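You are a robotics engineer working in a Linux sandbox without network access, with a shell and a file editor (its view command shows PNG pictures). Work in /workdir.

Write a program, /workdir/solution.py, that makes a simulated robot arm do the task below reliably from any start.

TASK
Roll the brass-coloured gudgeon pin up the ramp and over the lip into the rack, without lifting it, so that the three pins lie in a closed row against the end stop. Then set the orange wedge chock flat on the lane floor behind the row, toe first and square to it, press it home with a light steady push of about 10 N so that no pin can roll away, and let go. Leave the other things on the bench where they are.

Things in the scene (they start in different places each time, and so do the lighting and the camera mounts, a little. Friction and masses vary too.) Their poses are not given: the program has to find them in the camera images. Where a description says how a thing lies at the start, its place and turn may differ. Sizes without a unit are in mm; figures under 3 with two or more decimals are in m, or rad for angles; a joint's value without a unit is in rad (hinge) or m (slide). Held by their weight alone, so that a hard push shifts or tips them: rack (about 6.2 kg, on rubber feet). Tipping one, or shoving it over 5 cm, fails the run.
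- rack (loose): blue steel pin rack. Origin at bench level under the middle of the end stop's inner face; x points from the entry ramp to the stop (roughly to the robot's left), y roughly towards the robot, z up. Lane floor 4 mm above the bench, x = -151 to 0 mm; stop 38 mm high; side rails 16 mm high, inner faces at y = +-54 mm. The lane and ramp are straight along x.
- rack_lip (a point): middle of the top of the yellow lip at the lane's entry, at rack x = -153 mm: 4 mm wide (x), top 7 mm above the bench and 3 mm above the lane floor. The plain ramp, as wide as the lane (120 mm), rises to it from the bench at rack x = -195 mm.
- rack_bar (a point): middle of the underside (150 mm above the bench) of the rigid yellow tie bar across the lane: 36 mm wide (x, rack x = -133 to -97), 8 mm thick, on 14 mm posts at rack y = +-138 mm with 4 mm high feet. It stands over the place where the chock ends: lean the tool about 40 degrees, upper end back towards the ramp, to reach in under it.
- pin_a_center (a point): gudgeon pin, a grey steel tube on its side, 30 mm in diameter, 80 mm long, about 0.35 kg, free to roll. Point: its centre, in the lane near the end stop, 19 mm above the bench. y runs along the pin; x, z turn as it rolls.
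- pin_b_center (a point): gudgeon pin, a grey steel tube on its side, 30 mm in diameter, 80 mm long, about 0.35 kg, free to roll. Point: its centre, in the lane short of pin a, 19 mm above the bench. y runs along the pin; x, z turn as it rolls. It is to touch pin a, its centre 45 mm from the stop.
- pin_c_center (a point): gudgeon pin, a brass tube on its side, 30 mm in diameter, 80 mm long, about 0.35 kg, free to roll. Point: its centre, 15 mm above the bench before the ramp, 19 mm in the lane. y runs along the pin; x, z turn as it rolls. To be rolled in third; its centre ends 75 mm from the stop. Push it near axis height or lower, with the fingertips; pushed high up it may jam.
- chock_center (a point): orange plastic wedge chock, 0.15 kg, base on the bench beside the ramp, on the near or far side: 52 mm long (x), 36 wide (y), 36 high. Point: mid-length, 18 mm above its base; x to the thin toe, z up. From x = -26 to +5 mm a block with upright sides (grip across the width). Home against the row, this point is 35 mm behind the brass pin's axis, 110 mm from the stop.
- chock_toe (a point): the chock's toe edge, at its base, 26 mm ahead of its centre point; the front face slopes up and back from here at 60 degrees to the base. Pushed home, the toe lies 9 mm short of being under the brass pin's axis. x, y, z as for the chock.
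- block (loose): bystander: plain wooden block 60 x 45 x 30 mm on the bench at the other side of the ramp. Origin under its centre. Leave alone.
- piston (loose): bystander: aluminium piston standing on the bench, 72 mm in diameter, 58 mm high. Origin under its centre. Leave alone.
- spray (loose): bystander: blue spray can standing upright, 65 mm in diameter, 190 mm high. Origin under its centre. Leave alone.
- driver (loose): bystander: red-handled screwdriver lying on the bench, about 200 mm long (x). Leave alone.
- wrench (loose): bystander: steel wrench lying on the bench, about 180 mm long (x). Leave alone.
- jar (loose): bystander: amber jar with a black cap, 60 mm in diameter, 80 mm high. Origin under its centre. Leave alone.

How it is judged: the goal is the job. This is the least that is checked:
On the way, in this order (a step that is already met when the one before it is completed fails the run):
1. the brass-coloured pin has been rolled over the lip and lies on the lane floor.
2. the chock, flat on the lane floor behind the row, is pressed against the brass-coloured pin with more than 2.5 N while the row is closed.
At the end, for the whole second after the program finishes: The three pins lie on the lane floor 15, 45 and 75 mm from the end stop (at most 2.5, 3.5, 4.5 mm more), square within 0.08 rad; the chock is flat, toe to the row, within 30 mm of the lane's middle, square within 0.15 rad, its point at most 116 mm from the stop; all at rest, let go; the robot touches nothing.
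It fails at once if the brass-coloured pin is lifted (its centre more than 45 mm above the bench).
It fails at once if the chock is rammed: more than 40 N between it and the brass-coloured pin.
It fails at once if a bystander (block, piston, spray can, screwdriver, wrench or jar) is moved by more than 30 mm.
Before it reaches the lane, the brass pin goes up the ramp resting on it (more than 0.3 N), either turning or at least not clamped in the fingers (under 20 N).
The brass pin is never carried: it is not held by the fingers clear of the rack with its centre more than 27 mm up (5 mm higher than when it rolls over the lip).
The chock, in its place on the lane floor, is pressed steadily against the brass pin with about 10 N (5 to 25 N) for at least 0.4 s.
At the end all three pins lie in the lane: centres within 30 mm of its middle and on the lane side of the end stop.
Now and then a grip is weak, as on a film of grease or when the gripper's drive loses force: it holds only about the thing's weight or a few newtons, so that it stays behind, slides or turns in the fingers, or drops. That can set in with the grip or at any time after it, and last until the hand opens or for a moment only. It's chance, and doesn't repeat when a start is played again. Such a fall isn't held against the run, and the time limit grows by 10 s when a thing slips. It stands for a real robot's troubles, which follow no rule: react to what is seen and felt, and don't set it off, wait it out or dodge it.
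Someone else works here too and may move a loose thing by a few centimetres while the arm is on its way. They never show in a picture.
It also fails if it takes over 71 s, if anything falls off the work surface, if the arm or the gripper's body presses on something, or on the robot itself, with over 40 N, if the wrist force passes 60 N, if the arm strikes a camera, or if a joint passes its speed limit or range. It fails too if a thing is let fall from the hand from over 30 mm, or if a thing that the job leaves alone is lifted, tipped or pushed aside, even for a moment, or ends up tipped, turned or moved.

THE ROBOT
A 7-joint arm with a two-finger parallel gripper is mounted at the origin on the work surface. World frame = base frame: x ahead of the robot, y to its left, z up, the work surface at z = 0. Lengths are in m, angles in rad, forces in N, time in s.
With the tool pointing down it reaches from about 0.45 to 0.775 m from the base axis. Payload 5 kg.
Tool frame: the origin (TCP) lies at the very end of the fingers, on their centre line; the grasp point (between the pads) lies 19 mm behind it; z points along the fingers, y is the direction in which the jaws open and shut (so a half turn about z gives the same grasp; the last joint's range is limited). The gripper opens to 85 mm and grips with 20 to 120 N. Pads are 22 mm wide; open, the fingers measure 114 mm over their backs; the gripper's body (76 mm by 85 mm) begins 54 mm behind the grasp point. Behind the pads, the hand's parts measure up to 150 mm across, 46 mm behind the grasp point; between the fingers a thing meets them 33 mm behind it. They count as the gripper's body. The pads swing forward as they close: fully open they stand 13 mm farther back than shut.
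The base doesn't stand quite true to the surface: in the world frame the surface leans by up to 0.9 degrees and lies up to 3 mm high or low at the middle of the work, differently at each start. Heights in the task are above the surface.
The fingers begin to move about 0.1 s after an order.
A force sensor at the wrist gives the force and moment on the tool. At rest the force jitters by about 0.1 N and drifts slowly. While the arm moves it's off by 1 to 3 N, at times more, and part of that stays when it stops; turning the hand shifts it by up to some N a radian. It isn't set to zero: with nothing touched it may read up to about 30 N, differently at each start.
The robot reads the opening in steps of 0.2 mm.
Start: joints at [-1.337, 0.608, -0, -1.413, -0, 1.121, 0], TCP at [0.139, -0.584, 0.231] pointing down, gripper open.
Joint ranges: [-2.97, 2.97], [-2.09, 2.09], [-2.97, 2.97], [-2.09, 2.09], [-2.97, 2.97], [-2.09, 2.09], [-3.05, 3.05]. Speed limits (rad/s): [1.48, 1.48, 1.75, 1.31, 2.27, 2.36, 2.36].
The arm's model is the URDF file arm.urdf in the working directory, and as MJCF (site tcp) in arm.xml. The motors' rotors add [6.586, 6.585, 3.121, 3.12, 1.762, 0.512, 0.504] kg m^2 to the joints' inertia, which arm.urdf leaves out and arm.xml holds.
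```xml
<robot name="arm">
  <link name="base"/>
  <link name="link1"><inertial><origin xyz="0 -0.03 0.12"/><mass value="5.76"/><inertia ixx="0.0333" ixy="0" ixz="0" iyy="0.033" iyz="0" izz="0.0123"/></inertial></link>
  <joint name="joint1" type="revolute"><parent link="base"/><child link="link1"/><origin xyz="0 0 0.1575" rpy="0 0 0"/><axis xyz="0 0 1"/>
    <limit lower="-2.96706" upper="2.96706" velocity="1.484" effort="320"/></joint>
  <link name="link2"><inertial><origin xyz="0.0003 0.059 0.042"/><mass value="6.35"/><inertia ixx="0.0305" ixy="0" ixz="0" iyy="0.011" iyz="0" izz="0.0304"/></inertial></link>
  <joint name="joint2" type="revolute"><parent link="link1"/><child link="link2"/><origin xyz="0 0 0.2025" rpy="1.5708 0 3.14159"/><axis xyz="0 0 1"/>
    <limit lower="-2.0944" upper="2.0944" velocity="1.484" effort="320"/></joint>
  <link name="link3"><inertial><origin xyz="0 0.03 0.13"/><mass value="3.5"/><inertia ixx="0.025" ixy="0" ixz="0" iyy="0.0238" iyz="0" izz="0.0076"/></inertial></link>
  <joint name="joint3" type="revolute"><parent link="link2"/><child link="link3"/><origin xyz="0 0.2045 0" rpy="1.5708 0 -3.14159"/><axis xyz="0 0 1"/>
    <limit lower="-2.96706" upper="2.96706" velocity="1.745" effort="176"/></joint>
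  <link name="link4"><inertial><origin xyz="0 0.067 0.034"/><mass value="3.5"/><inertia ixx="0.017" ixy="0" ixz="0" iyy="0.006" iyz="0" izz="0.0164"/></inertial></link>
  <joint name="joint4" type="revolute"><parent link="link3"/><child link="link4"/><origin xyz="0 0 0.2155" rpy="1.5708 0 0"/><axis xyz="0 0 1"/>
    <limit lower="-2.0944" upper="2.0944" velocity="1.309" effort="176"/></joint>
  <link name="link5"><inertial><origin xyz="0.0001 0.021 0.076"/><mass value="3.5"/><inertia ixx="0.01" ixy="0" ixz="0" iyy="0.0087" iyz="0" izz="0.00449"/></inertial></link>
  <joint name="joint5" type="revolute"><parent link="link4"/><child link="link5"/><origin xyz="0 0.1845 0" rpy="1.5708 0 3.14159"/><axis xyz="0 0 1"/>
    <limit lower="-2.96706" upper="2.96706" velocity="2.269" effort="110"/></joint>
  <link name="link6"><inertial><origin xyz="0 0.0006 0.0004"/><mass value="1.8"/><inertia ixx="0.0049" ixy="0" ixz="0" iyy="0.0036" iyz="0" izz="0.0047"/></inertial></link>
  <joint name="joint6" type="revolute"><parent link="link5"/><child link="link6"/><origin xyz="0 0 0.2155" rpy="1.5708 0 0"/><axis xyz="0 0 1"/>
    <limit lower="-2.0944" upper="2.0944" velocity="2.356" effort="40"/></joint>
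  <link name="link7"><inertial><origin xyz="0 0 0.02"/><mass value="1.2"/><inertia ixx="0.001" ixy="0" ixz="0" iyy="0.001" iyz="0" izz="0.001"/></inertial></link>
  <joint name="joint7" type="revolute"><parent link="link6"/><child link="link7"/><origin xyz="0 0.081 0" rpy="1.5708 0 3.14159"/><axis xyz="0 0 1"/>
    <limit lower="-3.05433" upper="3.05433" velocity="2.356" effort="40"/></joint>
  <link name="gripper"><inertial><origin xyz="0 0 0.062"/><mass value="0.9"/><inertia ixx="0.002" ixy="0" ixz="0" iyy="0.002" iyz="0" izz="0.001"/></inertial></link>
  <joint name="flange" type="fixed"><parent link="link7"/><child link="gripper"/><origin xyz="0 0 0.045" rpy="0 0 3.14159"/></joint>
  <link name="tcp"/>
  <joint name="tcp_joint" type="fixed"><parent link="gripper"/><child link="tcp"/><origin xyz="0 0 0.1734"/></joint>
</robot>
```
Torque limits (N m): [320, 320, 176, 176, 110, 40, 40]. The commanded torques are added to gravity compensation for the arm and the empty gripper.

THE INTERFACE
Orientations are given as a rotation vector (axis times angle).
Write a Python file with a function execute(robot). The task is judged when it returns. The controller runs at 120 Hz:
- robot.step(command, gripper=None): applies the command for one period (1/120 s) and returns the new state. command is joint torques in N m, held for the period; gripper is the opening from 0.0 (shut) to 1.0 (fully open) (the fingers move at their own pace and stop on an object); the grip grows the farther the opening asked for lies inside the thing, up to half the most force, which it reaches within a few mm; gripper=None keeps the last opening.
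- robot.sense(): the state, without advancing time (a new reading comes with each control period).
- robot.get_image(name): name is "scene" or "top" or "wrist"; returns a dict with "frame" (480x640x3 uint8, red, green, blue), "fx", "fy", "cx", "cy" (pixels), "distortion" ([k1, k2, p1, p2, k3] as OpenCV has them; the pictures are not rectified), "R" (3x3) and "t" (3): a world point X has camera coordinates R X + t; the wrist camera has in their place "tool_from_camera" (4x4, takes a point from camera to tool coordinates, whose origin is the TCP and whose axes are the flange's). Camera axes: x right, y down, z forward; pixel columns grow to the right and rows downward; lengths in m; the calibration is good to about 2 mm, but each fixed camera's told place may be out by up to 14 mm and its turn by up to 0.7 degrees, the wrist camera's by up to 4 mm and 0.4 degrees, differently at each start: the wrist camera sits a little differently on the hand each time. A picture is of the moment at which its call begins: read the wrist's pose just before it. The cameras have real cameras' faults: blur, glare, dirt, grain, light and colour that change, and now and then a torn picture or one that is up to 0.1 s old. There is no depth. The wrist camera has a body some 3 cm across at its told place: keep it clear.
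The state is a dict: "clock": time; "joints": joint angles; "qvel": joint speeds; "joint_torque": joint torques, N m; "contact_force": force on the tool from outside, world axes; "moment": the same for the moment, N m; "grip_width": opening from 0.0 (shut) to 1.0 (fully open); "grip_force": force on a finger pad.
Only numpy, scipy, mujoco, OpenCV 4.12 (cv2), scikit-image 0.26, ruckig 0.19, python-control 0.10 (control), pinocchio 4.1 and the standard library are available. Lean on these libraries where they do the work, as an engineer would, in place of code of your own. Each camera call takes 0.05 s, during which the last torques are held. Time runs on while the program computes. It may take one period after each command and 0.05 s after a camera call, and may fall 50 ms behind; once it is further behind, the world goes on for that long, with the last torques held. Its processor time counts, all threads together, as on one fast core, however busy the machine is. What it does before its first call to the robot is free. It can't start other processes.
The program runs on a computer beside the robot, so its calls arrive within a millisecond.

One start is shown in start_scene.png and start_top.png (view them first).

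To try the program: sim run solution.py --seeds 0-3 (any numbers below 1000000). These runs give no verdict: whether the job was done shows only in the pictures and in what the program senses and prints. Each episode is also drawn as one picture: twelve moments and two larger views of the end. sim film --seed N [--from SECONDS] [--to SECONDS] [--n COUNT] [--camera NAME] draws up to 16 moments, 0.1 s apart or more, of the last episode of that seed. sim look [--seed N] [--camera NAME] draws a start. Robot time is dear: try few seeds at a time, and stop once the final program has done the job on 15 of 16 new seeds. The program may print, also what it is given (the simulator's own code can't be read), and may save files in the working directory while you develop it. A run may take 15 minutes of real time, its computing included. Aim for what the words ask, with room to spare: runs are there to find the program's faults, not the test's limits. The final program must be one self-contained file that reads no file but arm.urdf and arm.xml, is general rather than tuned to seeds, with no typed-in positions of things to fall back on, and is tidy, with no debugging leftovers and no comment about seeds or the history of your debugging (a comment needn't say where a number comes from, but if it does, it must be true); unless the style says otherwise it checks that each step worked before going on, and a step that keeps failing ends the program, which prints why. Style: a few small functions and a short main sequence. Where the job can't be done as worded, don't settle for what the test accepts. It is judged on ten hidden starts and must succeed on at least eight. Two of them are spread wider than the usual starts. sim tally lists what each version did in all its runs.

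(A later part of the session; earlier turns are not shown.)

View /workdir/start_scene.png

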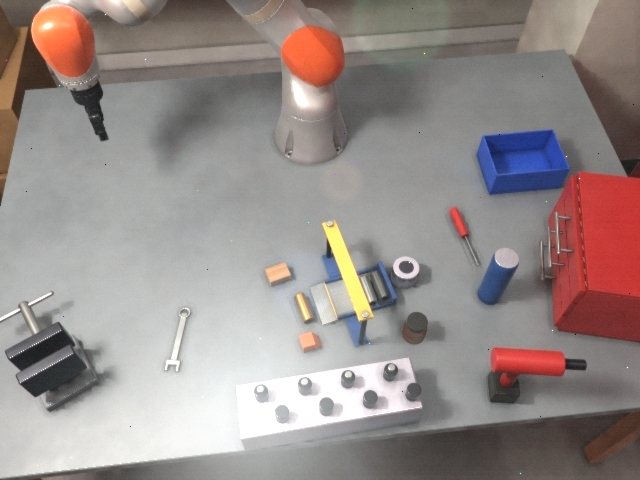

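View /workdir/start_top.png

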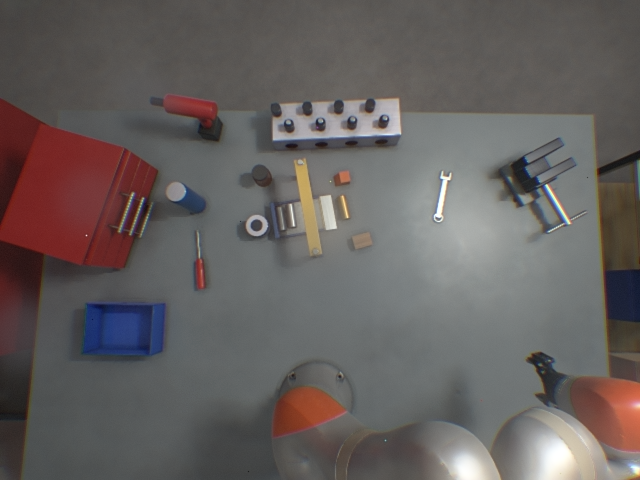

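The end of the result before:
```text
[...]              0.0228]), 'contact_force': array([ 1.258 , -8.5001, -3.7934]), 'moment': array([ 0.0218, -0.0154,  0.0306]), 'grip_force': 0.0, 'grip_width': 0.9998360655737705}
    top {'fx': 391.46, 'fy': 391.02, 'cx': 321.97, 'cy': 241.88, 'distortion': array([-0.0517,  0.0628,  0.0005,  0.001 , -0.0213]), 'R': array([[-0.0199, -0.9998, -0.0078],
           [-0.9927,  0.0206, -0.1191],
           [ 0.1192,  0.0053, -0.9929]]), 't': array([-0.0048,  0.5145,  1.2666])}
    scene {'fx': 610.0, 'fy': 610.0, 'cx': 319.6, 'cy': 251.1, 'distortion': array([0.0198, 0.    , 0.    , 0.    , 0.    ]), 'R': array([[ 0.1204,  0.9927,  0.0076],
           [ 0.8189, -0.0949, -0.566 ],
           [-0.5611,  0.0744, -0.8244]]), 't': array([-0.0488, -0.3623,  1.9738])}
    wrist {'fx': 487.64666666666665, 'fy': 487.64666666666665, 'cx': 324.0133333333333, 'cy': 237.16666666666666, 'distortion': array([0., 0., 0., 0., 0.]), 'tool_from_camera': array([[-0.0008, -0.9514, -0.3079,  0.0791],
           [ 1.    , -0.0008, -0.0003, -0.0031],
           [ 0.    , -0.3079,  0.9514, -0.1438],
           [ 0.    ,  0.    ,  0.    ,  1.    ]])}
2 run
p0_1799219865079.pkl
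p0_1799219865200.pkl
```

```bash
cd /workdir; cat > dev/k.py <<'E'
import numpy as np, mujoco
from scipy.spatial.transform import Rotation as Rot
np.set_printoptions(precision=3,suppress=True,linewidth=150)
m=mujoco.MjModel.from_xml_path('arm.xml');d=mujoco.MjData(m)
def fk(q):
    d.qpos[:]=q;mujoco.mj_kinematics(m,d);mujoco.mj_comPos(m,d)
    J=np.zeros((6,7));mujoco.mj_jacSite(m,d,J[:3],J[3:],0)
    return d.site_xpos[0].copy(),d.site_xmat[0].reshape(3,3).copy(),J
q0=np.array([-1.337,.608,0,-1.413,0,1.121,0]);print(fk(q0)[:2])
def ik(p,R,q):
    q=q.copy()
    for i in range(300):
        a,B,J=fk(q);e=np.r_[p-a,Rot.from_matrix(R@B.T).as_rotvec()]
        Ji=np.linalg.pinv(J);n=np.zeros(7);n[2]=-q[2]
        q+=.2*(Ji@e+(np.eye(7)-Ji@J)@n)
    return q,np.linalg.norm(e)
def tool(h,lean):
    return Rot.from_euler('ZY',[h,-lean]).as_matrix()@np.diag([-1,1,-1])
for p in ([.6,-.1,.015],[.75,-.15,.015],[.45,-.15,.015],[.6,.05,.015],[.6,-.1,.25]):
  for h in (0,45,70,90,110,135,180):
    for l in (0,42):
      print(p,h,l,*ik(np.array(p),tool(np.radians(h),np.radians(l)),np.array([0,.8,0,-1.4,0,1,-np.radians(h)])))
E
python dev/k.py
```

```text
(array([ 0.139, -0.584,  0.231]), array([[ 0.232, -0.973, -0.   ],
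       [-0.973, -0.232,  0.   ],
       [-0.   , -0.   , -1.   ]]))
[0.6, -0.1, 0.015] 0 0 [-0.165  0.935  0.    -1.464 -0.     0.742 -3.307] 5.792829298847337e-16
[0.6, -0.1, 0.015] 0 42 [ 6.038  0.88  -0.    -2.039 -0.333 -0.519 -3.033] 1.573768836410952e-14
[0.6, -0.1, 0.015] 45 0 [-0.165  0.935  0.    -1.464 -0.     0.742 -4.092] 5.982962518602843e-16
[0.6, -0.1, 0.015] 45 42 [-0.485  0.967  0.    -1.729  1.353  0.714  0.68 ] 4.488060150775063e-16
[0.6, -0.1, 0.015] 70 0 [-0.165  0.935  0.    -1.464 -0.     0.742 -4.528] 6.524215876527081e-16
[0.6, -0.1, 0.015] 70 42 [-0.497  1.073 -0.    -1.439  0.907  0.998  0.767] 3.8674350778518604e-16
[0.6, -0.1, 0.015] 90 0 [-0.165  0.935  0.    -1.464 -0.     0.742 -4.878] 6.46865123400784e-16
[0.6, -0.1, 0.015] 90 42 [-0.464  1.179 -0.    -1.177  0.682  1.252  0.729] 3.9919802322854605e-16
[0.6, -0.1, 0.015] 110 0 [-0.165  0.935  0.    -1.464 -0.     0.742 -5.227] 4.567238014728875e-16
[0.6, -0.1, 0.015] 110 42 [-0.407  1.299 -0.    -0.901  0.51   1.505  0.63 ] 9.139581170084956e-16
[0.6, -0.1, 0.015] 135 0 [-0.165  0.935  0.    -1.464 -0.     0.742 -5.663] 7.154871216019005e-16
[0.6, -0.1, 0.015] 135 42 [-0.315  1.46  -0.    -0.546  0.317  1.8    0.436] 1.6370401159986649e-16
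[0.6, -0.1, 0.015] 180 0 [-0.165  0.935  0.    -1.464 -0.     0.742 -6.448] 6.142665538119465e-16
[0.6, -0.1, 0.015] 180 42 [-0.124  1.623  0.    -0.202 -0.093  2.044 -6.418] 1.3780643022573325e-15
[0.75, -0.15, 0.015] 0 0 [-0.197  1.275  0.    -0.729  0.     1.138 -3.339] 3.0211474942916884e-16
[0.75, -0.15, 0.015] 0 42 [-0.266  1.026 -0.    -1.561 -0.841 -0.239 -2.515] 6.074997639490826e-13
[0.75, -0.15, 0.015] 45 0 [-0.197  1.275  0.    -0.729  0.     1.138 -4.124] 4.309979924222678e-16
[0.75, -0.15, 0.015] 45 42 [-0.447  1.186 -0.    -1.161  1.035  0.824  1.16 ] 3.448011115889546e-16
[0.75, -0.15, 0.015] 70 0 [-0.197  1.275  0.    -0.729  0.     1.138 -4.561] 6.567747833621692e-16
[0.75, -0.15, 0.015] 70 42 [-0.461  1.39  -0.    -0.698  0.772  1.263  1.134] 2.464971279971261e-16
[0.75, -0.15, 0.015] 90 0 [-0.197  1.275  0.    -0.729  0.     1.138 -4.91 ] 4.399473490783568e-16
[0.75, -0.15, 0.015] 90 42 [ 8.986 10.872 -0.007 -6.236  0.657 -8.007 10.551] 0.022832504472204352
[0.75, -0.15, 0.015] 110 0 [-0.197  1.275  0.    -0.729  0.     1.138 -5.259] 9.38302444638013e-16
[0.75, -0.15, 0.015] 110 42 [ 12.213   7.552  -0.083  11.674 -21.424 -14.169  -2.569] 0.2339774145002281
[0.75, -0.15, 0.015] 135 0 [-0.197  1.275  0.    -0.729  0.     1.138 -5.695] 7.260645447305349e-16
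[0.75, -0.15, 0.015] 135 42 [  7.722  20.494   2.109  78.311 -43.888  48.801 -16.426] 1.3671509469367724
[0.75, -0.15, 0.015] 180 0 [-0.197  1.275  0.    -0.729  0.     1.138 -6.481] 3.680203346142078e-16
[0.75, -0.15, 0.015] 180 42 [  2.986  -1.476   0.053 -18.393   6.156  -1.933 -15.853] 0.15804513606947332
[0.45, -0.15, 0.015] 0 0 [-0.322  0.75   0.    -1.902 -0.     0.49  -3.463] 2.3659297270970193e-13
[0.45, -0.15, 0.015] 0 42 [ 5.742  0.851 -0.    -2.352 -0.508 -0.786 -3.187] 3.582892111986568e-16
[0.45, -0.15, 0.015] 45 0 [-0.322  0.75   0.    -1.902 -0.     0.49  -4.249] 2.3654458488971727e-13
[0.45, -0.15, 0.015] 45 42 [-0.758  0.888 -0.    -2.005  1.328  0.76   0.366] 9.034584483805015e-16
[0.45, -0.15, 0.015] 70 0 [-0.322  0.75   0.    -1.902 -0.     0.49  -4.685] 2.3655044142475263e-13
[0.45, -0.15, 0.015] 70 42 [-0.725  0.959 -0.    -1.755  0.863  0.96   0.491] 4.0913199432082043e-16
[0.45, -0.15, 0.015] 90 0 [-0.322  0.75   0.    -1.902 -0.     0.49  -5.034] 2.3677789931644294e-13
[0.45, -0.15, 0.015] 90 42 [-0.662  1.027 -0.    -1.559  0.619  1.143  0.475] 6.431845939663251e-16
[0.45, -0.15, 0.015] 110 0 [-0.322  0.75   0.    -1.902 -0.     0.49  -5.383] 2.3666840771412743e-13
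[0.45, -0.15, 0.015] 110 42 [-0.578  1.094 -0.    -1.386  0.429  1.311  0.392] 7.90959472802896e-16
[0.45, -0.15, 0.015] 135 0 [-0.322  0.75   0.    -1.902 -0.     0.49  -5.82 ] 2.365914001519554e-13
[0.45, -0.15, 0.015] 135 42 [-0.458  1.159 -0.    -1.225  0.218  1.466  0.224] 7.550326641964351e-16
[0.45, -0.15, 0.015] 180 0 [-0.322  0.75   0.    -1.902 -0.     0.49  -6.605] 2.3658470093731567e-13
[0.45, -0.15, 0.015] 180 42 [-0.227  1.173  0.    -1.193 -0.151  1.497 -6.442] 7.108120978577972e-16
[0.6, 0.05, 0.015] 0 0 [ 0.083  0.925  0.    -1.487 -0.     0.729 -3.058] 5.404246033251212e-16
[0.6, 0.05, 0.015] 0 42 [ 0.124  0.875  0.    -2.064 -2.977  0.532 -0.049] 3.025002506432075e-16
[0.6, 0.05, 0.015] 45 0 [ 0.083  0.925  0.    -1.487 -0.     0.729 -3.844] 4.105551942973284e-16
[0.6, 0.05, 0.015] 45 42 [-0.197  0.92   0.    -1.882  1.752  0.602  0.512] 1.9303994918382645e-16
[0.6, 0.05, 0.015] 70 0 [ 0.083  0.925  0.    -1.487 -0.     0.729 -4.28 ] 3.1025135508196335e-16
[0.6, 0.05, 0.015] 70 42 [-0.254  1.001 -0.    -1.63   1.138  0.824  0.725] 1.8670420606351551e-16
[0.6, 0.05, 0.015] 90 0 [ 0.083  0.925  0.    -1.487 -0.     0.729 -4.629] 8.7113941470241435e-16
[0.6, 0.05, 0.015] 90 42 [-0.246  1.093 -0.    -1.388  0.838  1.063  0.75 ] 4.2766156883111117e-16
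[0.6, 0.05, 0.015] 110 0 [ 0.083  0.925  0.    -1.487 -0.     0.729 -4.978] 3.1422901699158404e-16
[0.6, 0.05, 0.015] 110 42 [-0.204  1.201 -0.    -1.126  0.629  1.314  0.695] 4.027838028932939e-16
[0.6, 0.05, 0.015] 135 0 [ 0.083  0.925  0.    -1.487 -0.     0.729 -5.415] 5.311118945483092e-16
[0.6, 0.05, 0.015] 135 42 [-0.123  1.35  -0.    -0.788  0.425  1.617  0.546] 5.911035918277326e-16
[0.6, 0.05, 0.015] 180 0 [ 0.083  0.925  0.    -1.487 -0.     0.729 -6.2  ] 2.9303621445918203e-16
[0.6, 0.05, 0.015] 180 42 [ 0.062  1.579  0.    -0.293  0.046  2.001 -6.218] 1.4547672286230765e-15
[0.6, -0.1, 0.25] 0 0 [-0.165  0.607  0.    -1.363 -0.     1.172 -3.307] 2.1002447460374286e-16
[0.6, -0.1, 0.25] 0 42 [-0.245  0.321  0.    -2.047  1.243  0.172 -4.564] 1.2636994163228306e-09
[0.6, -0.1, 0.25] 45 0 [-0.165  0.607  0.    -1.363 -0.     1.172 -4.092] 4.398236645097716e-16
[0.6, -0.1, 0.25] 45 42 [-0.485  0.518 -0.    -1.736  0.956  0.899  1.243] 3.288584668942645e-16
[0.6, -0.1, 0.25] 70 0 [-0.165  0.607  0.    -1.363 -0.     1.172 -4.528] 5.791211678355986e-16
[0.6, -0.1, 0.25] 70 42 [-0.497  0.685 -0.    -1.446  0.771  1.254  1.079] 3.6637493876554556e-16
[0.6, -0.1, 0.25] 90 0 [-0.165  0.607  0.    -1.363 -0.     1.172 -4.878] 5.643181242386934e-16
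[0.6, -0.1, 0.25] 90 42 [-0.464  0.829 -0.    -1.185  0.642  1.523  0.942] 2.3763642844641147e-16
[0.6, -0.1, 0.25] 110 0 [-0.165  0.607  0.    -1.363 -0.     1.172 -5.227] 6.341845849969498e-16
[0.6, -0.1, 0.25] 110 42 [-0.407  0.975 -0.    -0.91   0.521  1.78   0.786] 3.3119641059050404e-16
[0.6, -0.1, 0.25] 135 0 [-0.165  0.607  0.    -1.363 -0.     1.172 -5.663] 3.4205808382904335e-16
[0.6, -0.1, 0.25] 135 42 [-0.315  1.155 -0.    -0.56   0.354  2.076  0.538] 3.643751238476234e-16
[0.6, -0.1, 0.25] 180 0 [-0.165  0.607  0.    -1.363 -0.     1.172 -6.448] 4.325351419132578e-16
[0.6, -0.1, 0.25] 180 42 [-0.124  1.318  0.    -0.235 -0.113  2.315 -6.453] 1.794340061223982e-15
```

```bash
cd /workdir; cat > dev/armlib.py <<'E'
import cv2
import mujoco
import numpy as np
from scipy.interpolate import CubicSpline
from scipy.spatial.transform import Rotation

DT = 1 / 120
SPEED_LIMIT = np.array([1.48, 1.48, 1.75, 1.31, 2.27, 2.36, 2.36])
TORQUE_LIMIT = np.array([320, 320, 176, 176, 110, 40, 40])
STROKE = 0.085


class Failure(Exception):
    """A step did not work."""


def pose(xyz=(0, 0, 0), rotvec=(0, 0, 0)):
    T = np.eye(4)
    T[:3, :3] = cv2.Rodrigues(np.array(rotvec, float))[0]
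    T[:3, 3] = xyz
    return T


def apply(T, points):
    return np.asarray(points) @ T[:3, :3].T + T[:3, 3]


def rotvec(R):
    return Rotation.from_matrix(R).as_rotvec()


def tool(x, y, z, lean=0.0, yaw=0.0):
    return pose((x, y, z), (0, 0, yaw)) @ pose(rotvec=(0, np.pi - lean, 0))


class Arm:
    def __init__(self, robot):
        self.robot = robot
        self.model = mujoco.MjModel.from_xml_path("arm.xml")
        self.model.opt.gravity[:] = 0
        self.data = mujoco.MjData(self.model)
        self.state = robot.sense()
        self.q = np.array(self.state["joints"])
        self.bias = np.zeros(7)
        self.opening = 1.0
        self.raw_force = np.array(self.state["contact_force"])
        self.zero = self.raw_force.copy()
        self.log = []

    def fk(self, q):
        self.data.qpos[:] = q
        mujoco.mj_kinematics(self.model, self.data)
        T = np.eye(4)
        T[:3, :3], T[:3, 3] = self.data.site_xmat[0].reshape(3, 3), self.data.site_xpos[0]
        return T

    def ik(self, T, q):
        q, J, free = q.copy(), np.zeros((6, 7)), [0, 1, 3, 4, 5, 6]
        for _ in range(60):
            now = self.fk(q)
            error = np.r_[T[:3, 3] - now[:3, 3], rotvec(T[:3, :3] @ now[:3, :3].T)]
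            if np.abs(error).max() < 1e-6:
                if np.all(np.abs(q) < self.model.jnt_range[:, 1] - 0.04) and q[3] < -0.25 and q[5] > 0.2:
                    return q
                break
            mujoco.mj_comPos(self.model, self.data)
            mujoco.mj_jacSite(self.model, self.data, J[:3], J[3:], 0)
            step = np.linalg.solve(J[:, free], error)
            q[free] += step / max(1, np.abs(step).max() / 0.3)
        raise Failure("a pose is out of the arm's reach")

    @property
    def tcp(self):
        return self.fk(self.state["joints"])

    @property
    def force(self):
        return self.raw_force - self.zero

    def tick(self, q=None, qd=0.0, qdd=0.0):
        if q is not None:
            self.q = q
        w = 28.0
        error = self.q - self.state["joints"]
        self.data.qpos[:], self.data.qvel[:] = self.state["joints"], qd
        mujoco.mj_forward(self.model, self.data)
        self.bias += 6 * w * w * error * DT
        self.data.qacc[:] = qdd + w * w * error + 1.6 * w * (qd - self.state["qvel"]) + self.bias
        torque = np.zeros(7)
        mujoco.mj_rne(self.model, self.data, 1, torque)
        torque += self.model.dof_armature * self.data.qacc
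        self.state = self.robot.step(np.clip(torque, -TORQUE_LIMIT, TORQUE_LIMIT), self.opening)
        self.raw_force += 0.4 * (self.state["contact_force"] - self.raw_force)
        s = self.state
        self.log.append(np.r_[s["clock"], self.q, s["joints"], torque, s["contact_force"], s["grip_width"], s["grip_force"]])

    def wait(self, seconds):
        for _ in range(round(seconds / DT)):
            self.tick()

    def run(self, knots, duration):
        path = CubicSpline(np.linspace(0, 1, len(knots)), knots)
        slope = np.abs(path(np.linspace(0, 1, 50), 1))
        duration = max(duration, 1.875 * (slope / (0.75 * SPEED_LIMIT)).max(), np.sqrt(5.8 * slope.max() / 5), 0.25)
        u = np.linspace(0, 1, int(duration / DT) + 2)
        q = path(u ** 3 * (10 - 15 * u + 6 * u * u))
        qd = np.gradient(q, DT, axis=0)
        for point in zip(q, qd, np.gradient(qd, DT, axis=0)):
            self.tick(*point)

    def move(self, goal, speed=0.3):
        start = self.fk(self.q)
        turn, shift = rotvec(goal[:3, :3] @ start[:3, :3].T), goal[:3, 3] - start[:3, 3]
        knots = [self.q]
        for s in np.linspace(0, 1, 9)[1:]:
            T = pose(start[:3, 3] + s * shift, s * turn)
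            T[:3, :3] = T[:3, :3] @ start[:3, :3]
            knots.append(self.ik(T, knots[-1]))
        self.run(knots, np.linalg.norm(shift) / speed)
E
cat > dev/p1.py <<'E'
import sys; sys.path.insert(0,'/workdir/dev')
from armlib import *
import pickle,time
def back(im,px,z):
    K=np.array([[im['fx'],0,im['cx']],[0,im['fy'],im['cy']],[0,0,1]])
    n=cv2.undistortPoints(np.array(px,float).reshape(-1,1,2),K,np.array(im['distortion']))[:,0]
    R=np.array(im['R']);c=-R.T@im['t'];d=np.c_[n,np.ones(len(n))]@R
    return c+d*((z-c[2])/d[:,2])[:,None]
def blobs(im,lo,hi,z):
    hsv=cv2.cvtColor(cv2.GaussianBlur(im['frame'],(3,3),0),cv2.COLOR_RGB2HSV)
    n,l,st,_=cv2.connectedComponentsWithStats(cv2.inRange(hsv,lo,hi))
    out=[]
    for i in np.argsort(-st[1:,4])+1:
        if st[i,4]<30:break
        P=back(im,np.argwhere(l==i)[:,::-1],z)
        if .35<P[:,0].mean()<.85 and abs(P[:,1].mean())<.35: out.append(P)
    return out
def execute(robot):
    a=Arm(robot);a.wait(.1);D=[]
    def snap(n):
        T=a.tcp;im=robot.get_image(n);im['tcp']=T;im['name']=n;D.append(im);a.state=robot.sense();a.wait(.05);return im
    top=snap('top');snap('scene')
    P=blobs(top,(16,90,110),(35,255,255),.158)[0]
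    c=P.mean(0);v=np.linalg.svd(P[:,:2]-c[:2],full_matrices=False)[2][1];v*=np.sign(v[1])
    rack=pose((c[0],c[1],0),(0,0,np.arctan2(v[1],v[0])))@pose((.115,0,0));print(rack[:2,3],np.degrees(np.arctan2(v[1],v[0])))
    ch=[apply(np.linalg.inv(rack),P.mean(0)) for P in blobs(top,(3,120,90),(13,255,255),.03)];print(ch)
    g=a.ik(rack@tool(-.17,0,.23),np.array([0,.6,0,-1.4,0,1.1,1.5]))
    a.run([a.q,g],1);a.wait(.2);snap('wrist')
    for T in (tool(-.25,0,.13,.1),tool(-.28,0,.08,.35),tool(-.30,0,.05,.73)):
        a.move(rack@T);a.wait(.2);snap('wrist')
    ch=[c for c in ch if -.33<c[0]<-.15 and abs(c[1])<.2]
    if ch:
        c=ch[0];a.move(rack@tool(-.28,0,.1,.2));a.move(rack@tool(c[0]-.02,c[1],.09,.1));a.wait(.2);snap('wrist')
    a.opening=0;a.wait(1);snap('wrist')
    pickle.dump((D,rack,np.array(a.log)),open('data/p1_%.3f_%.3f.pkl'%tuple(rack[:2,3]),'wb'))
E
sim run dev/p1.py --seeds 0-3; ls data
```

```text
seed 0: ran (10.2 s)
  peaks (forces smoothed over 0.04 s; joint_speed as a share of its limit): {'wrist_N': 5.94, 'joint_speed': 0.75}
  printed:
    [ 0.61085586 -0.0089891 ] 83.1115418167567
    [array([-0.21843319,  0.11397957,  0.03      ])]
seed 1: ran (11.89 s)
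  peaks (forces smoothed over 0.04 s; joint_speed as a share of its limit): {'wrist_N': 5.34, 'joint_speed': 0.75}
  printed:
    [0.53886254 0.13731525] 110.4162250972948
    [array([-0.22418998, -0.11160473,  0.03      ])]
seed 2: ran (10.27 s)
  peaks (forces smoothed over 0.04 s; joint_speed as a share of its limit): {'wrist_N': 4.36, 'joint_speed': 0.75}
  printed:
    [0.54789768 0.16654333] 85.75997764168253
    [array([-0.253245  , -0.10992941,  0.03      ])]
seed 3: stopped at 4.18 s: the program stopped with an error, or used up its computing time (4.18 s)
  peaks (forces smoothed over 0.04 s; joint_speed as a share of its limit): {'wrist_N': 4.87, 'joint_speed': 0.75}
  printed:
    Traceback (most recent call last):
      File "/workdir/dev/p1.py", line 30, in execute
        a.move(rack@T);a.wait(.2);snap('wrist')
        ~~~~~~^^^^^^^^
      File "/workdir/dev/armlib.py", line 118, in move
        knots.append(self.ik(T, knots[-1]))
                     ~~~~~~~^^^^^^^^^^^^^^
      File "/workdir/dev/armlib.py", line 70, in ik
        raise Failure("a pose is out of the arm's reach")
    armlib.Failure: a pose is out of the arm's reach
    [ 0.53089061 -0.03515093] 99.81638568200243
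    [array([-0.25529657,  0.1136001 ,  0.03      ])]
seed 0 drawn, picture: /workdir/pics/film_6_0.png
seed 1 drawn, picture: /workdir/pics/film_6_1.png
seed 2 drawn, picture: /workdir/pics/film_6_2.png
seed 3 drawn, picture: /workdir/pics/film_6_3.png
4 run
p0_1799219865079.pkl
p0_1799219865200.pkl
p1_0.539_0.137.pkl
p1_0.548_0.167.pkl
p1_0.611_-0.009.pkl
```

```bash
cd /workdir; cat > dev/v.py <<'E'
import pickle,glob,cv2,numpy as np
import matplotlib; matplotlib.use('Agg'); import matplotlib.pyplot as plt
fs=sorted(glob.glob('data/p1*'))
for k,f in enumerate(fs):
    D,rack,L=pickle.load(open(f,'rb'))
    w=[d['frame'][...,::-1] for d in D[2:]]
    cv2.imwrite(f'm{k}.png',np.vstack([np.hstack(w[:3]),np.hstack(w[3:6])]))
fig,ax=plt.subplots(4,1,figsize=(16,12))
ax[0].plot(L[:,0],(L[:,1:8]-L[:,8:15])*1e3);ax[1].plot(L[:,0],L[:,15:22]);ax[2].plot(L[:,0],L[:,22:25]-L[0,22:25]);ax[3].plot(L[:,0],L[:,25])
plt.savefig('pl.png')
E
python dev/v.py
```

View /workdir/m0.png

View /workdir/m1.png

View /workdir/m2.png

View /workdir/pl.png

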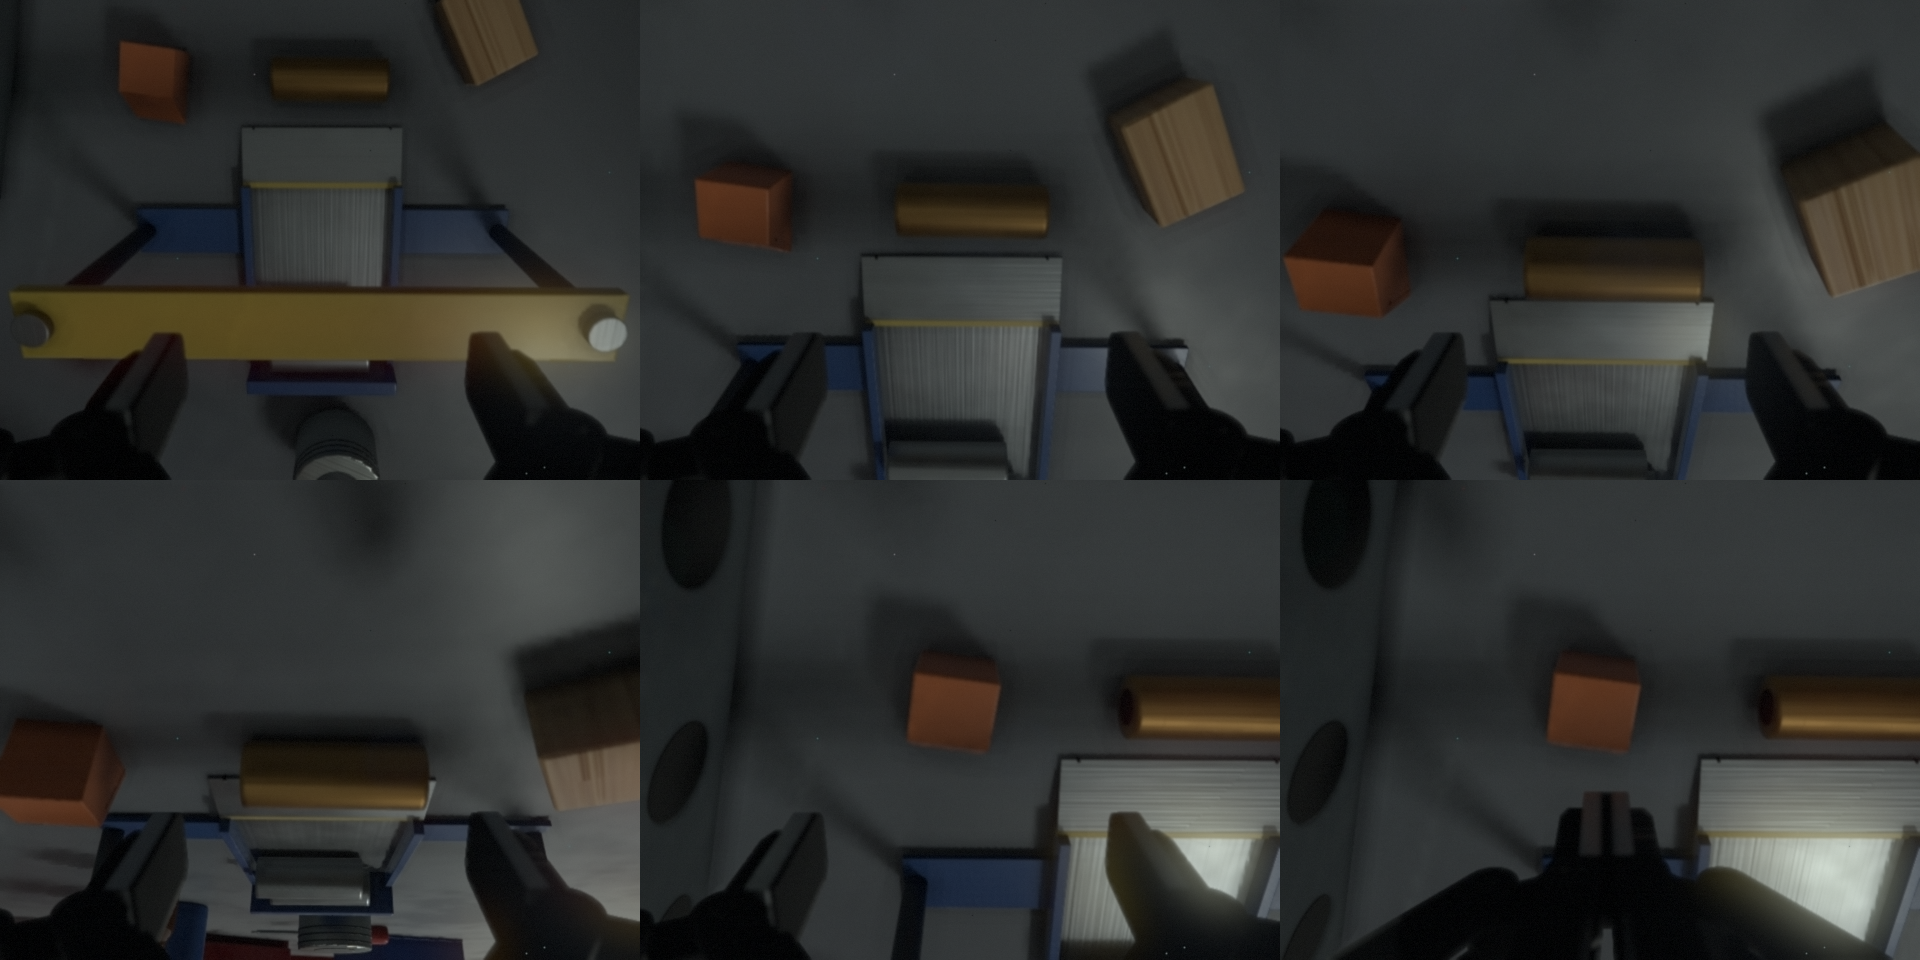

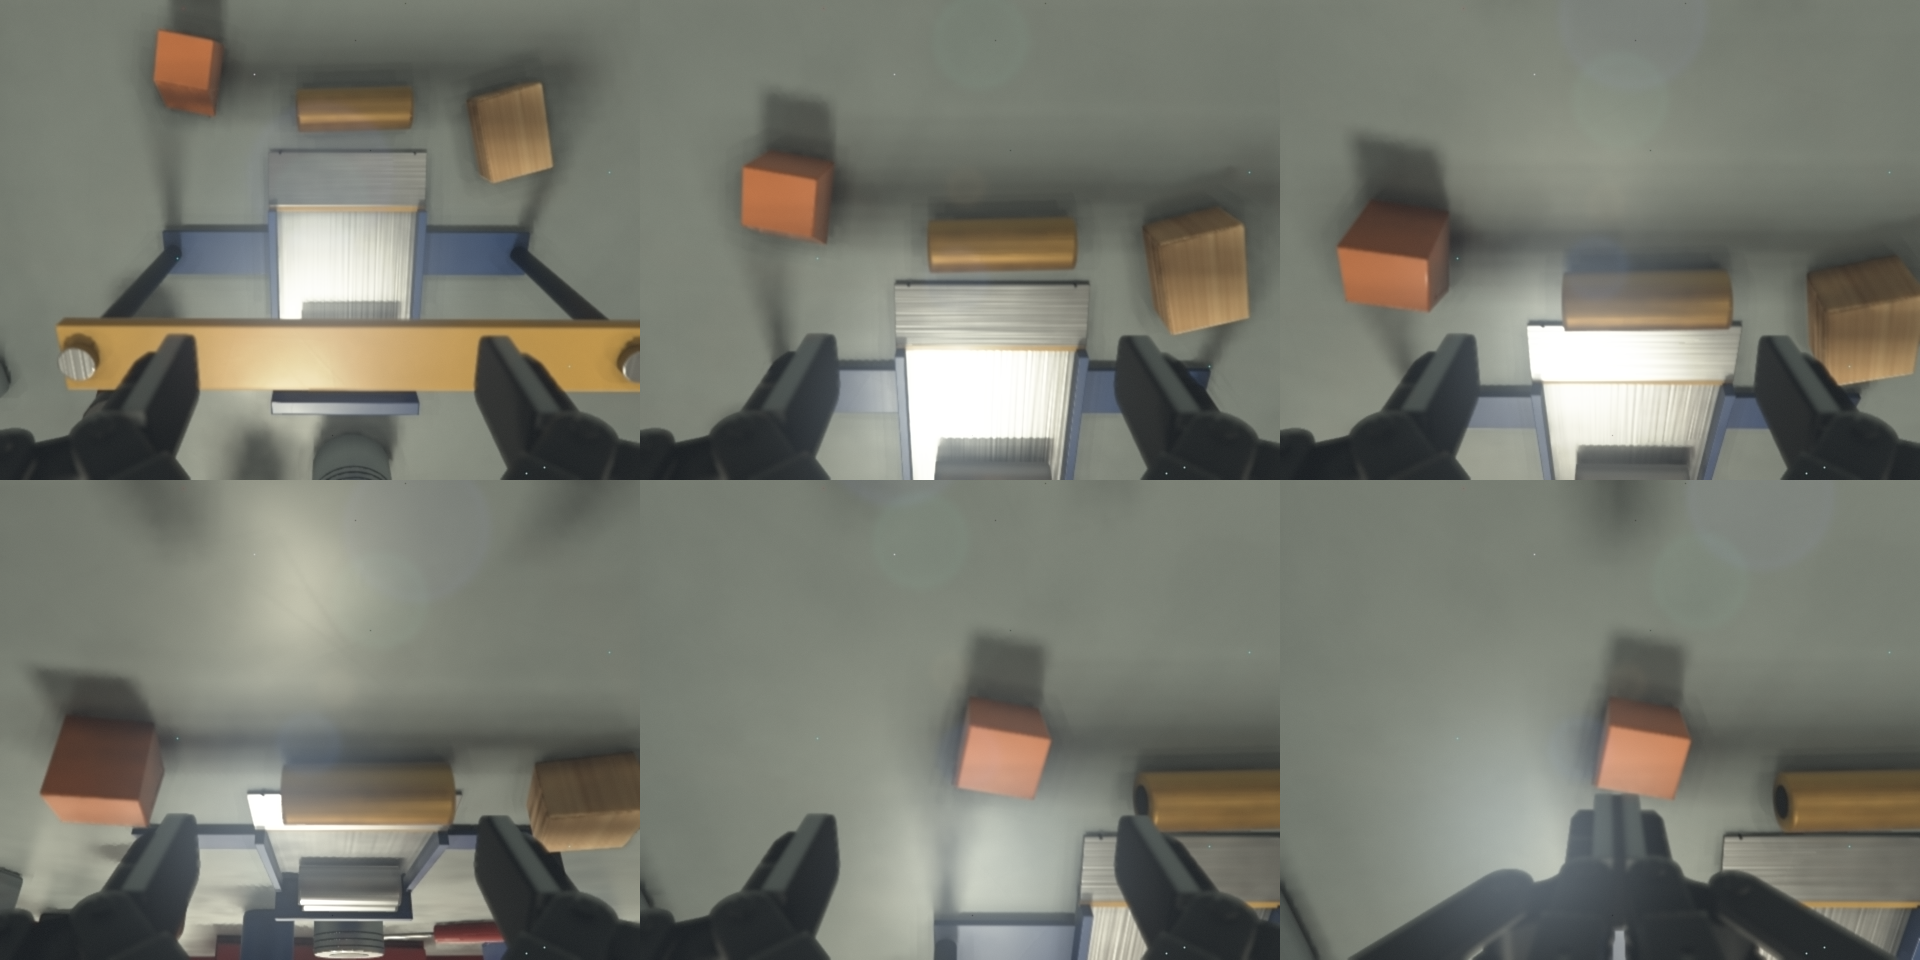

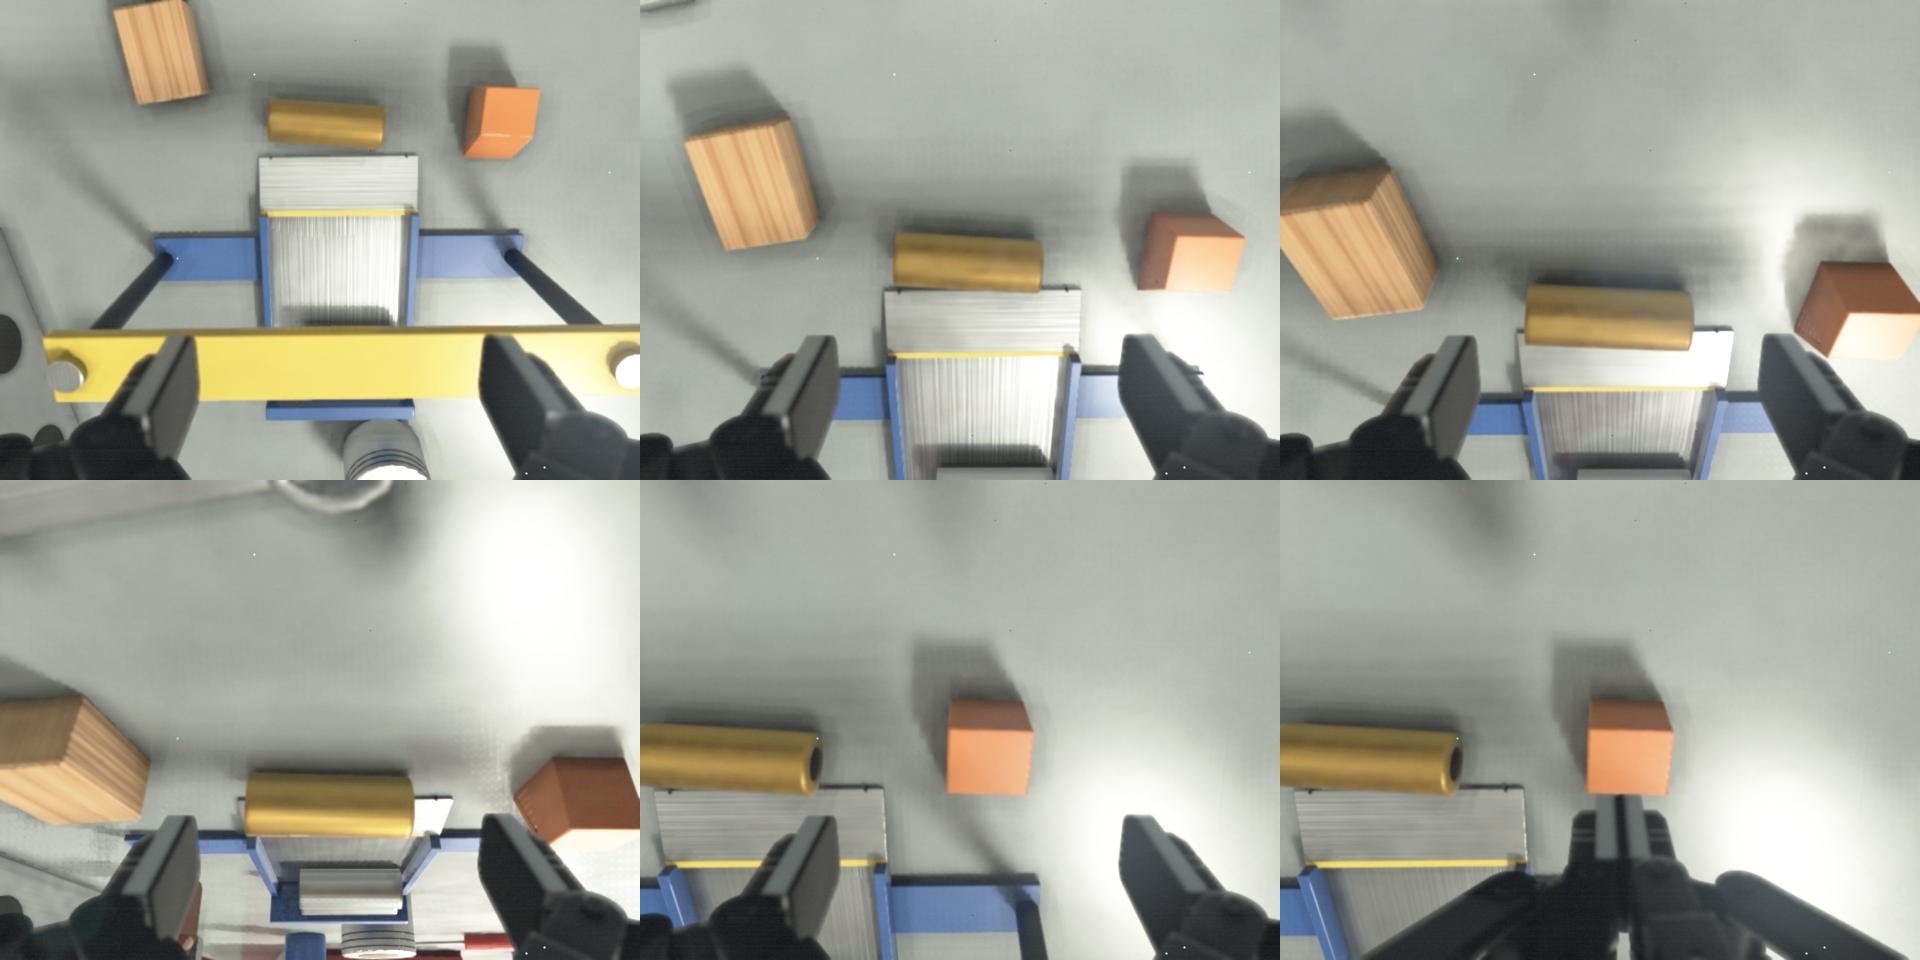

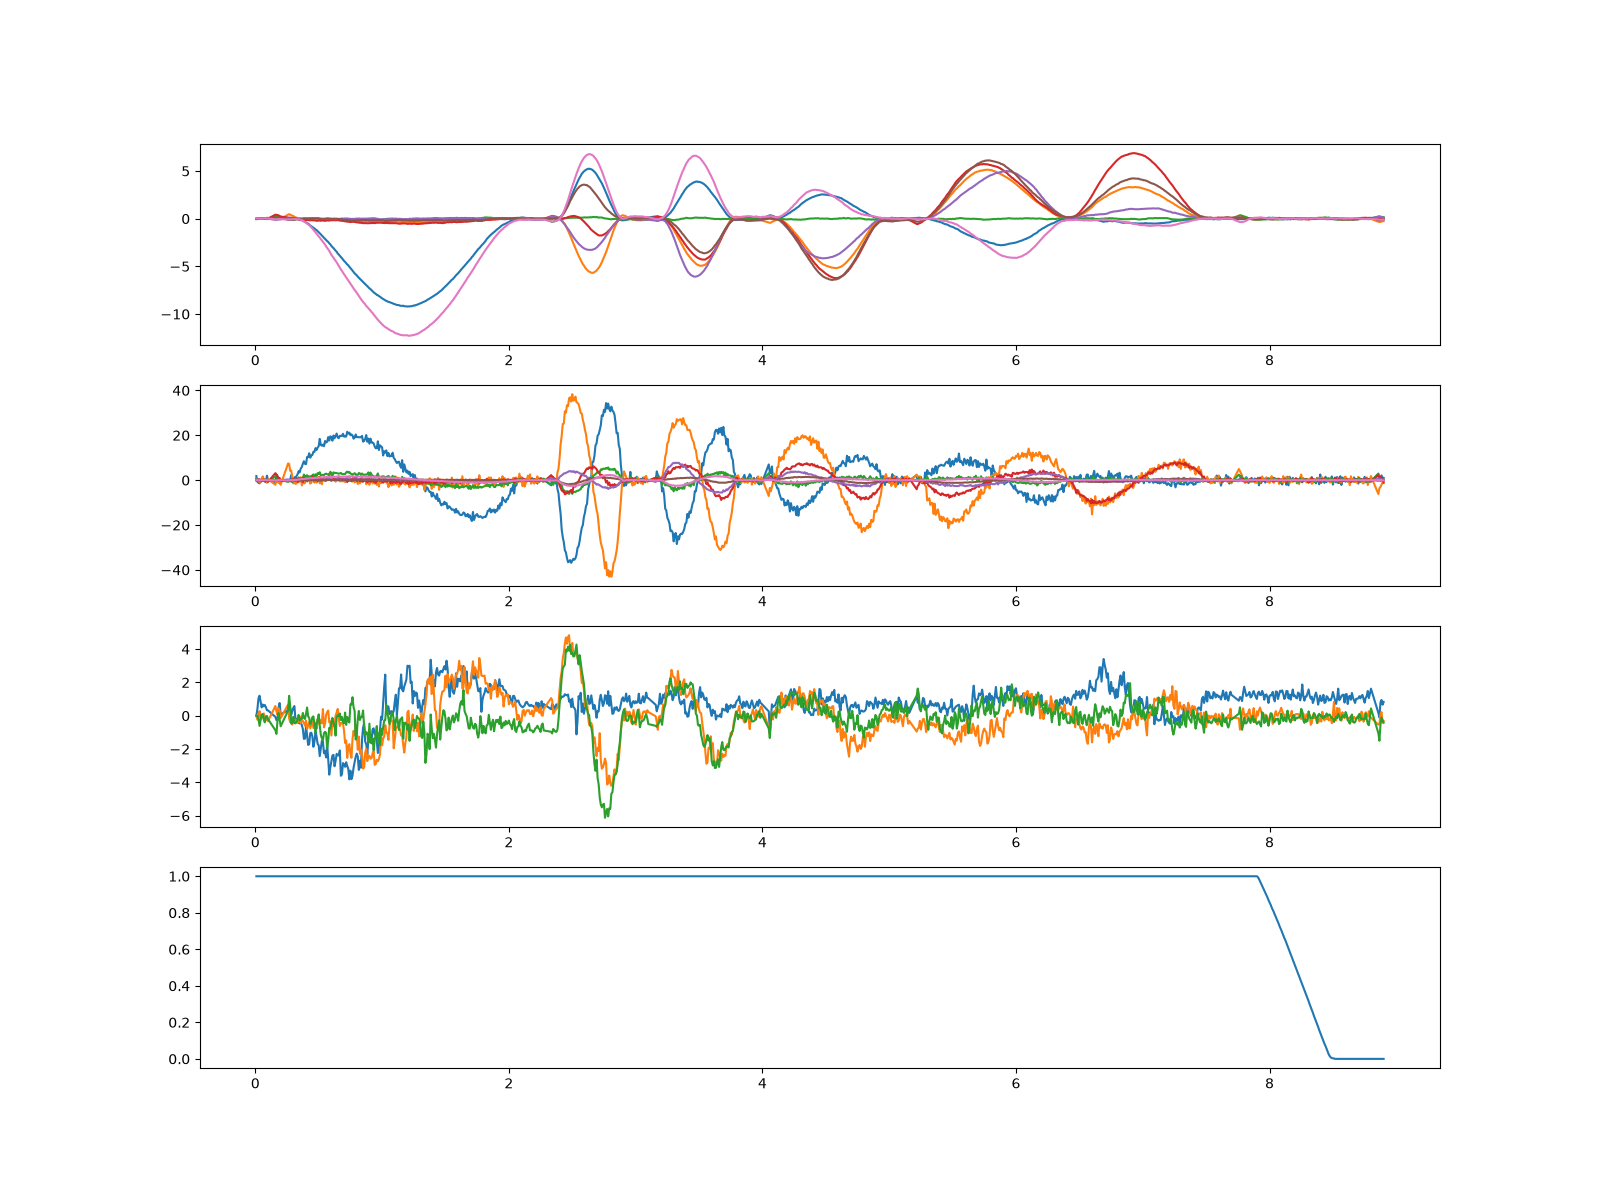

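```bash
cd /workdir; mkdir -p data/top; for s in $(seq 0 47); do p=$(sim look --seed $s --camera top | awk '{print $2}'); cp $p data/top/$s.png; done; python -c "
import cv2,numpy as np
im=[cv2.imread(f'data/top/{i}.png')[100:300,200:440] for i in range(48)]
cv2.imwrite('m.png',np.vstack([np.hstack(im[i:i+8]) for i in range(0,48,8)]))"
```

View /workdir/m.png

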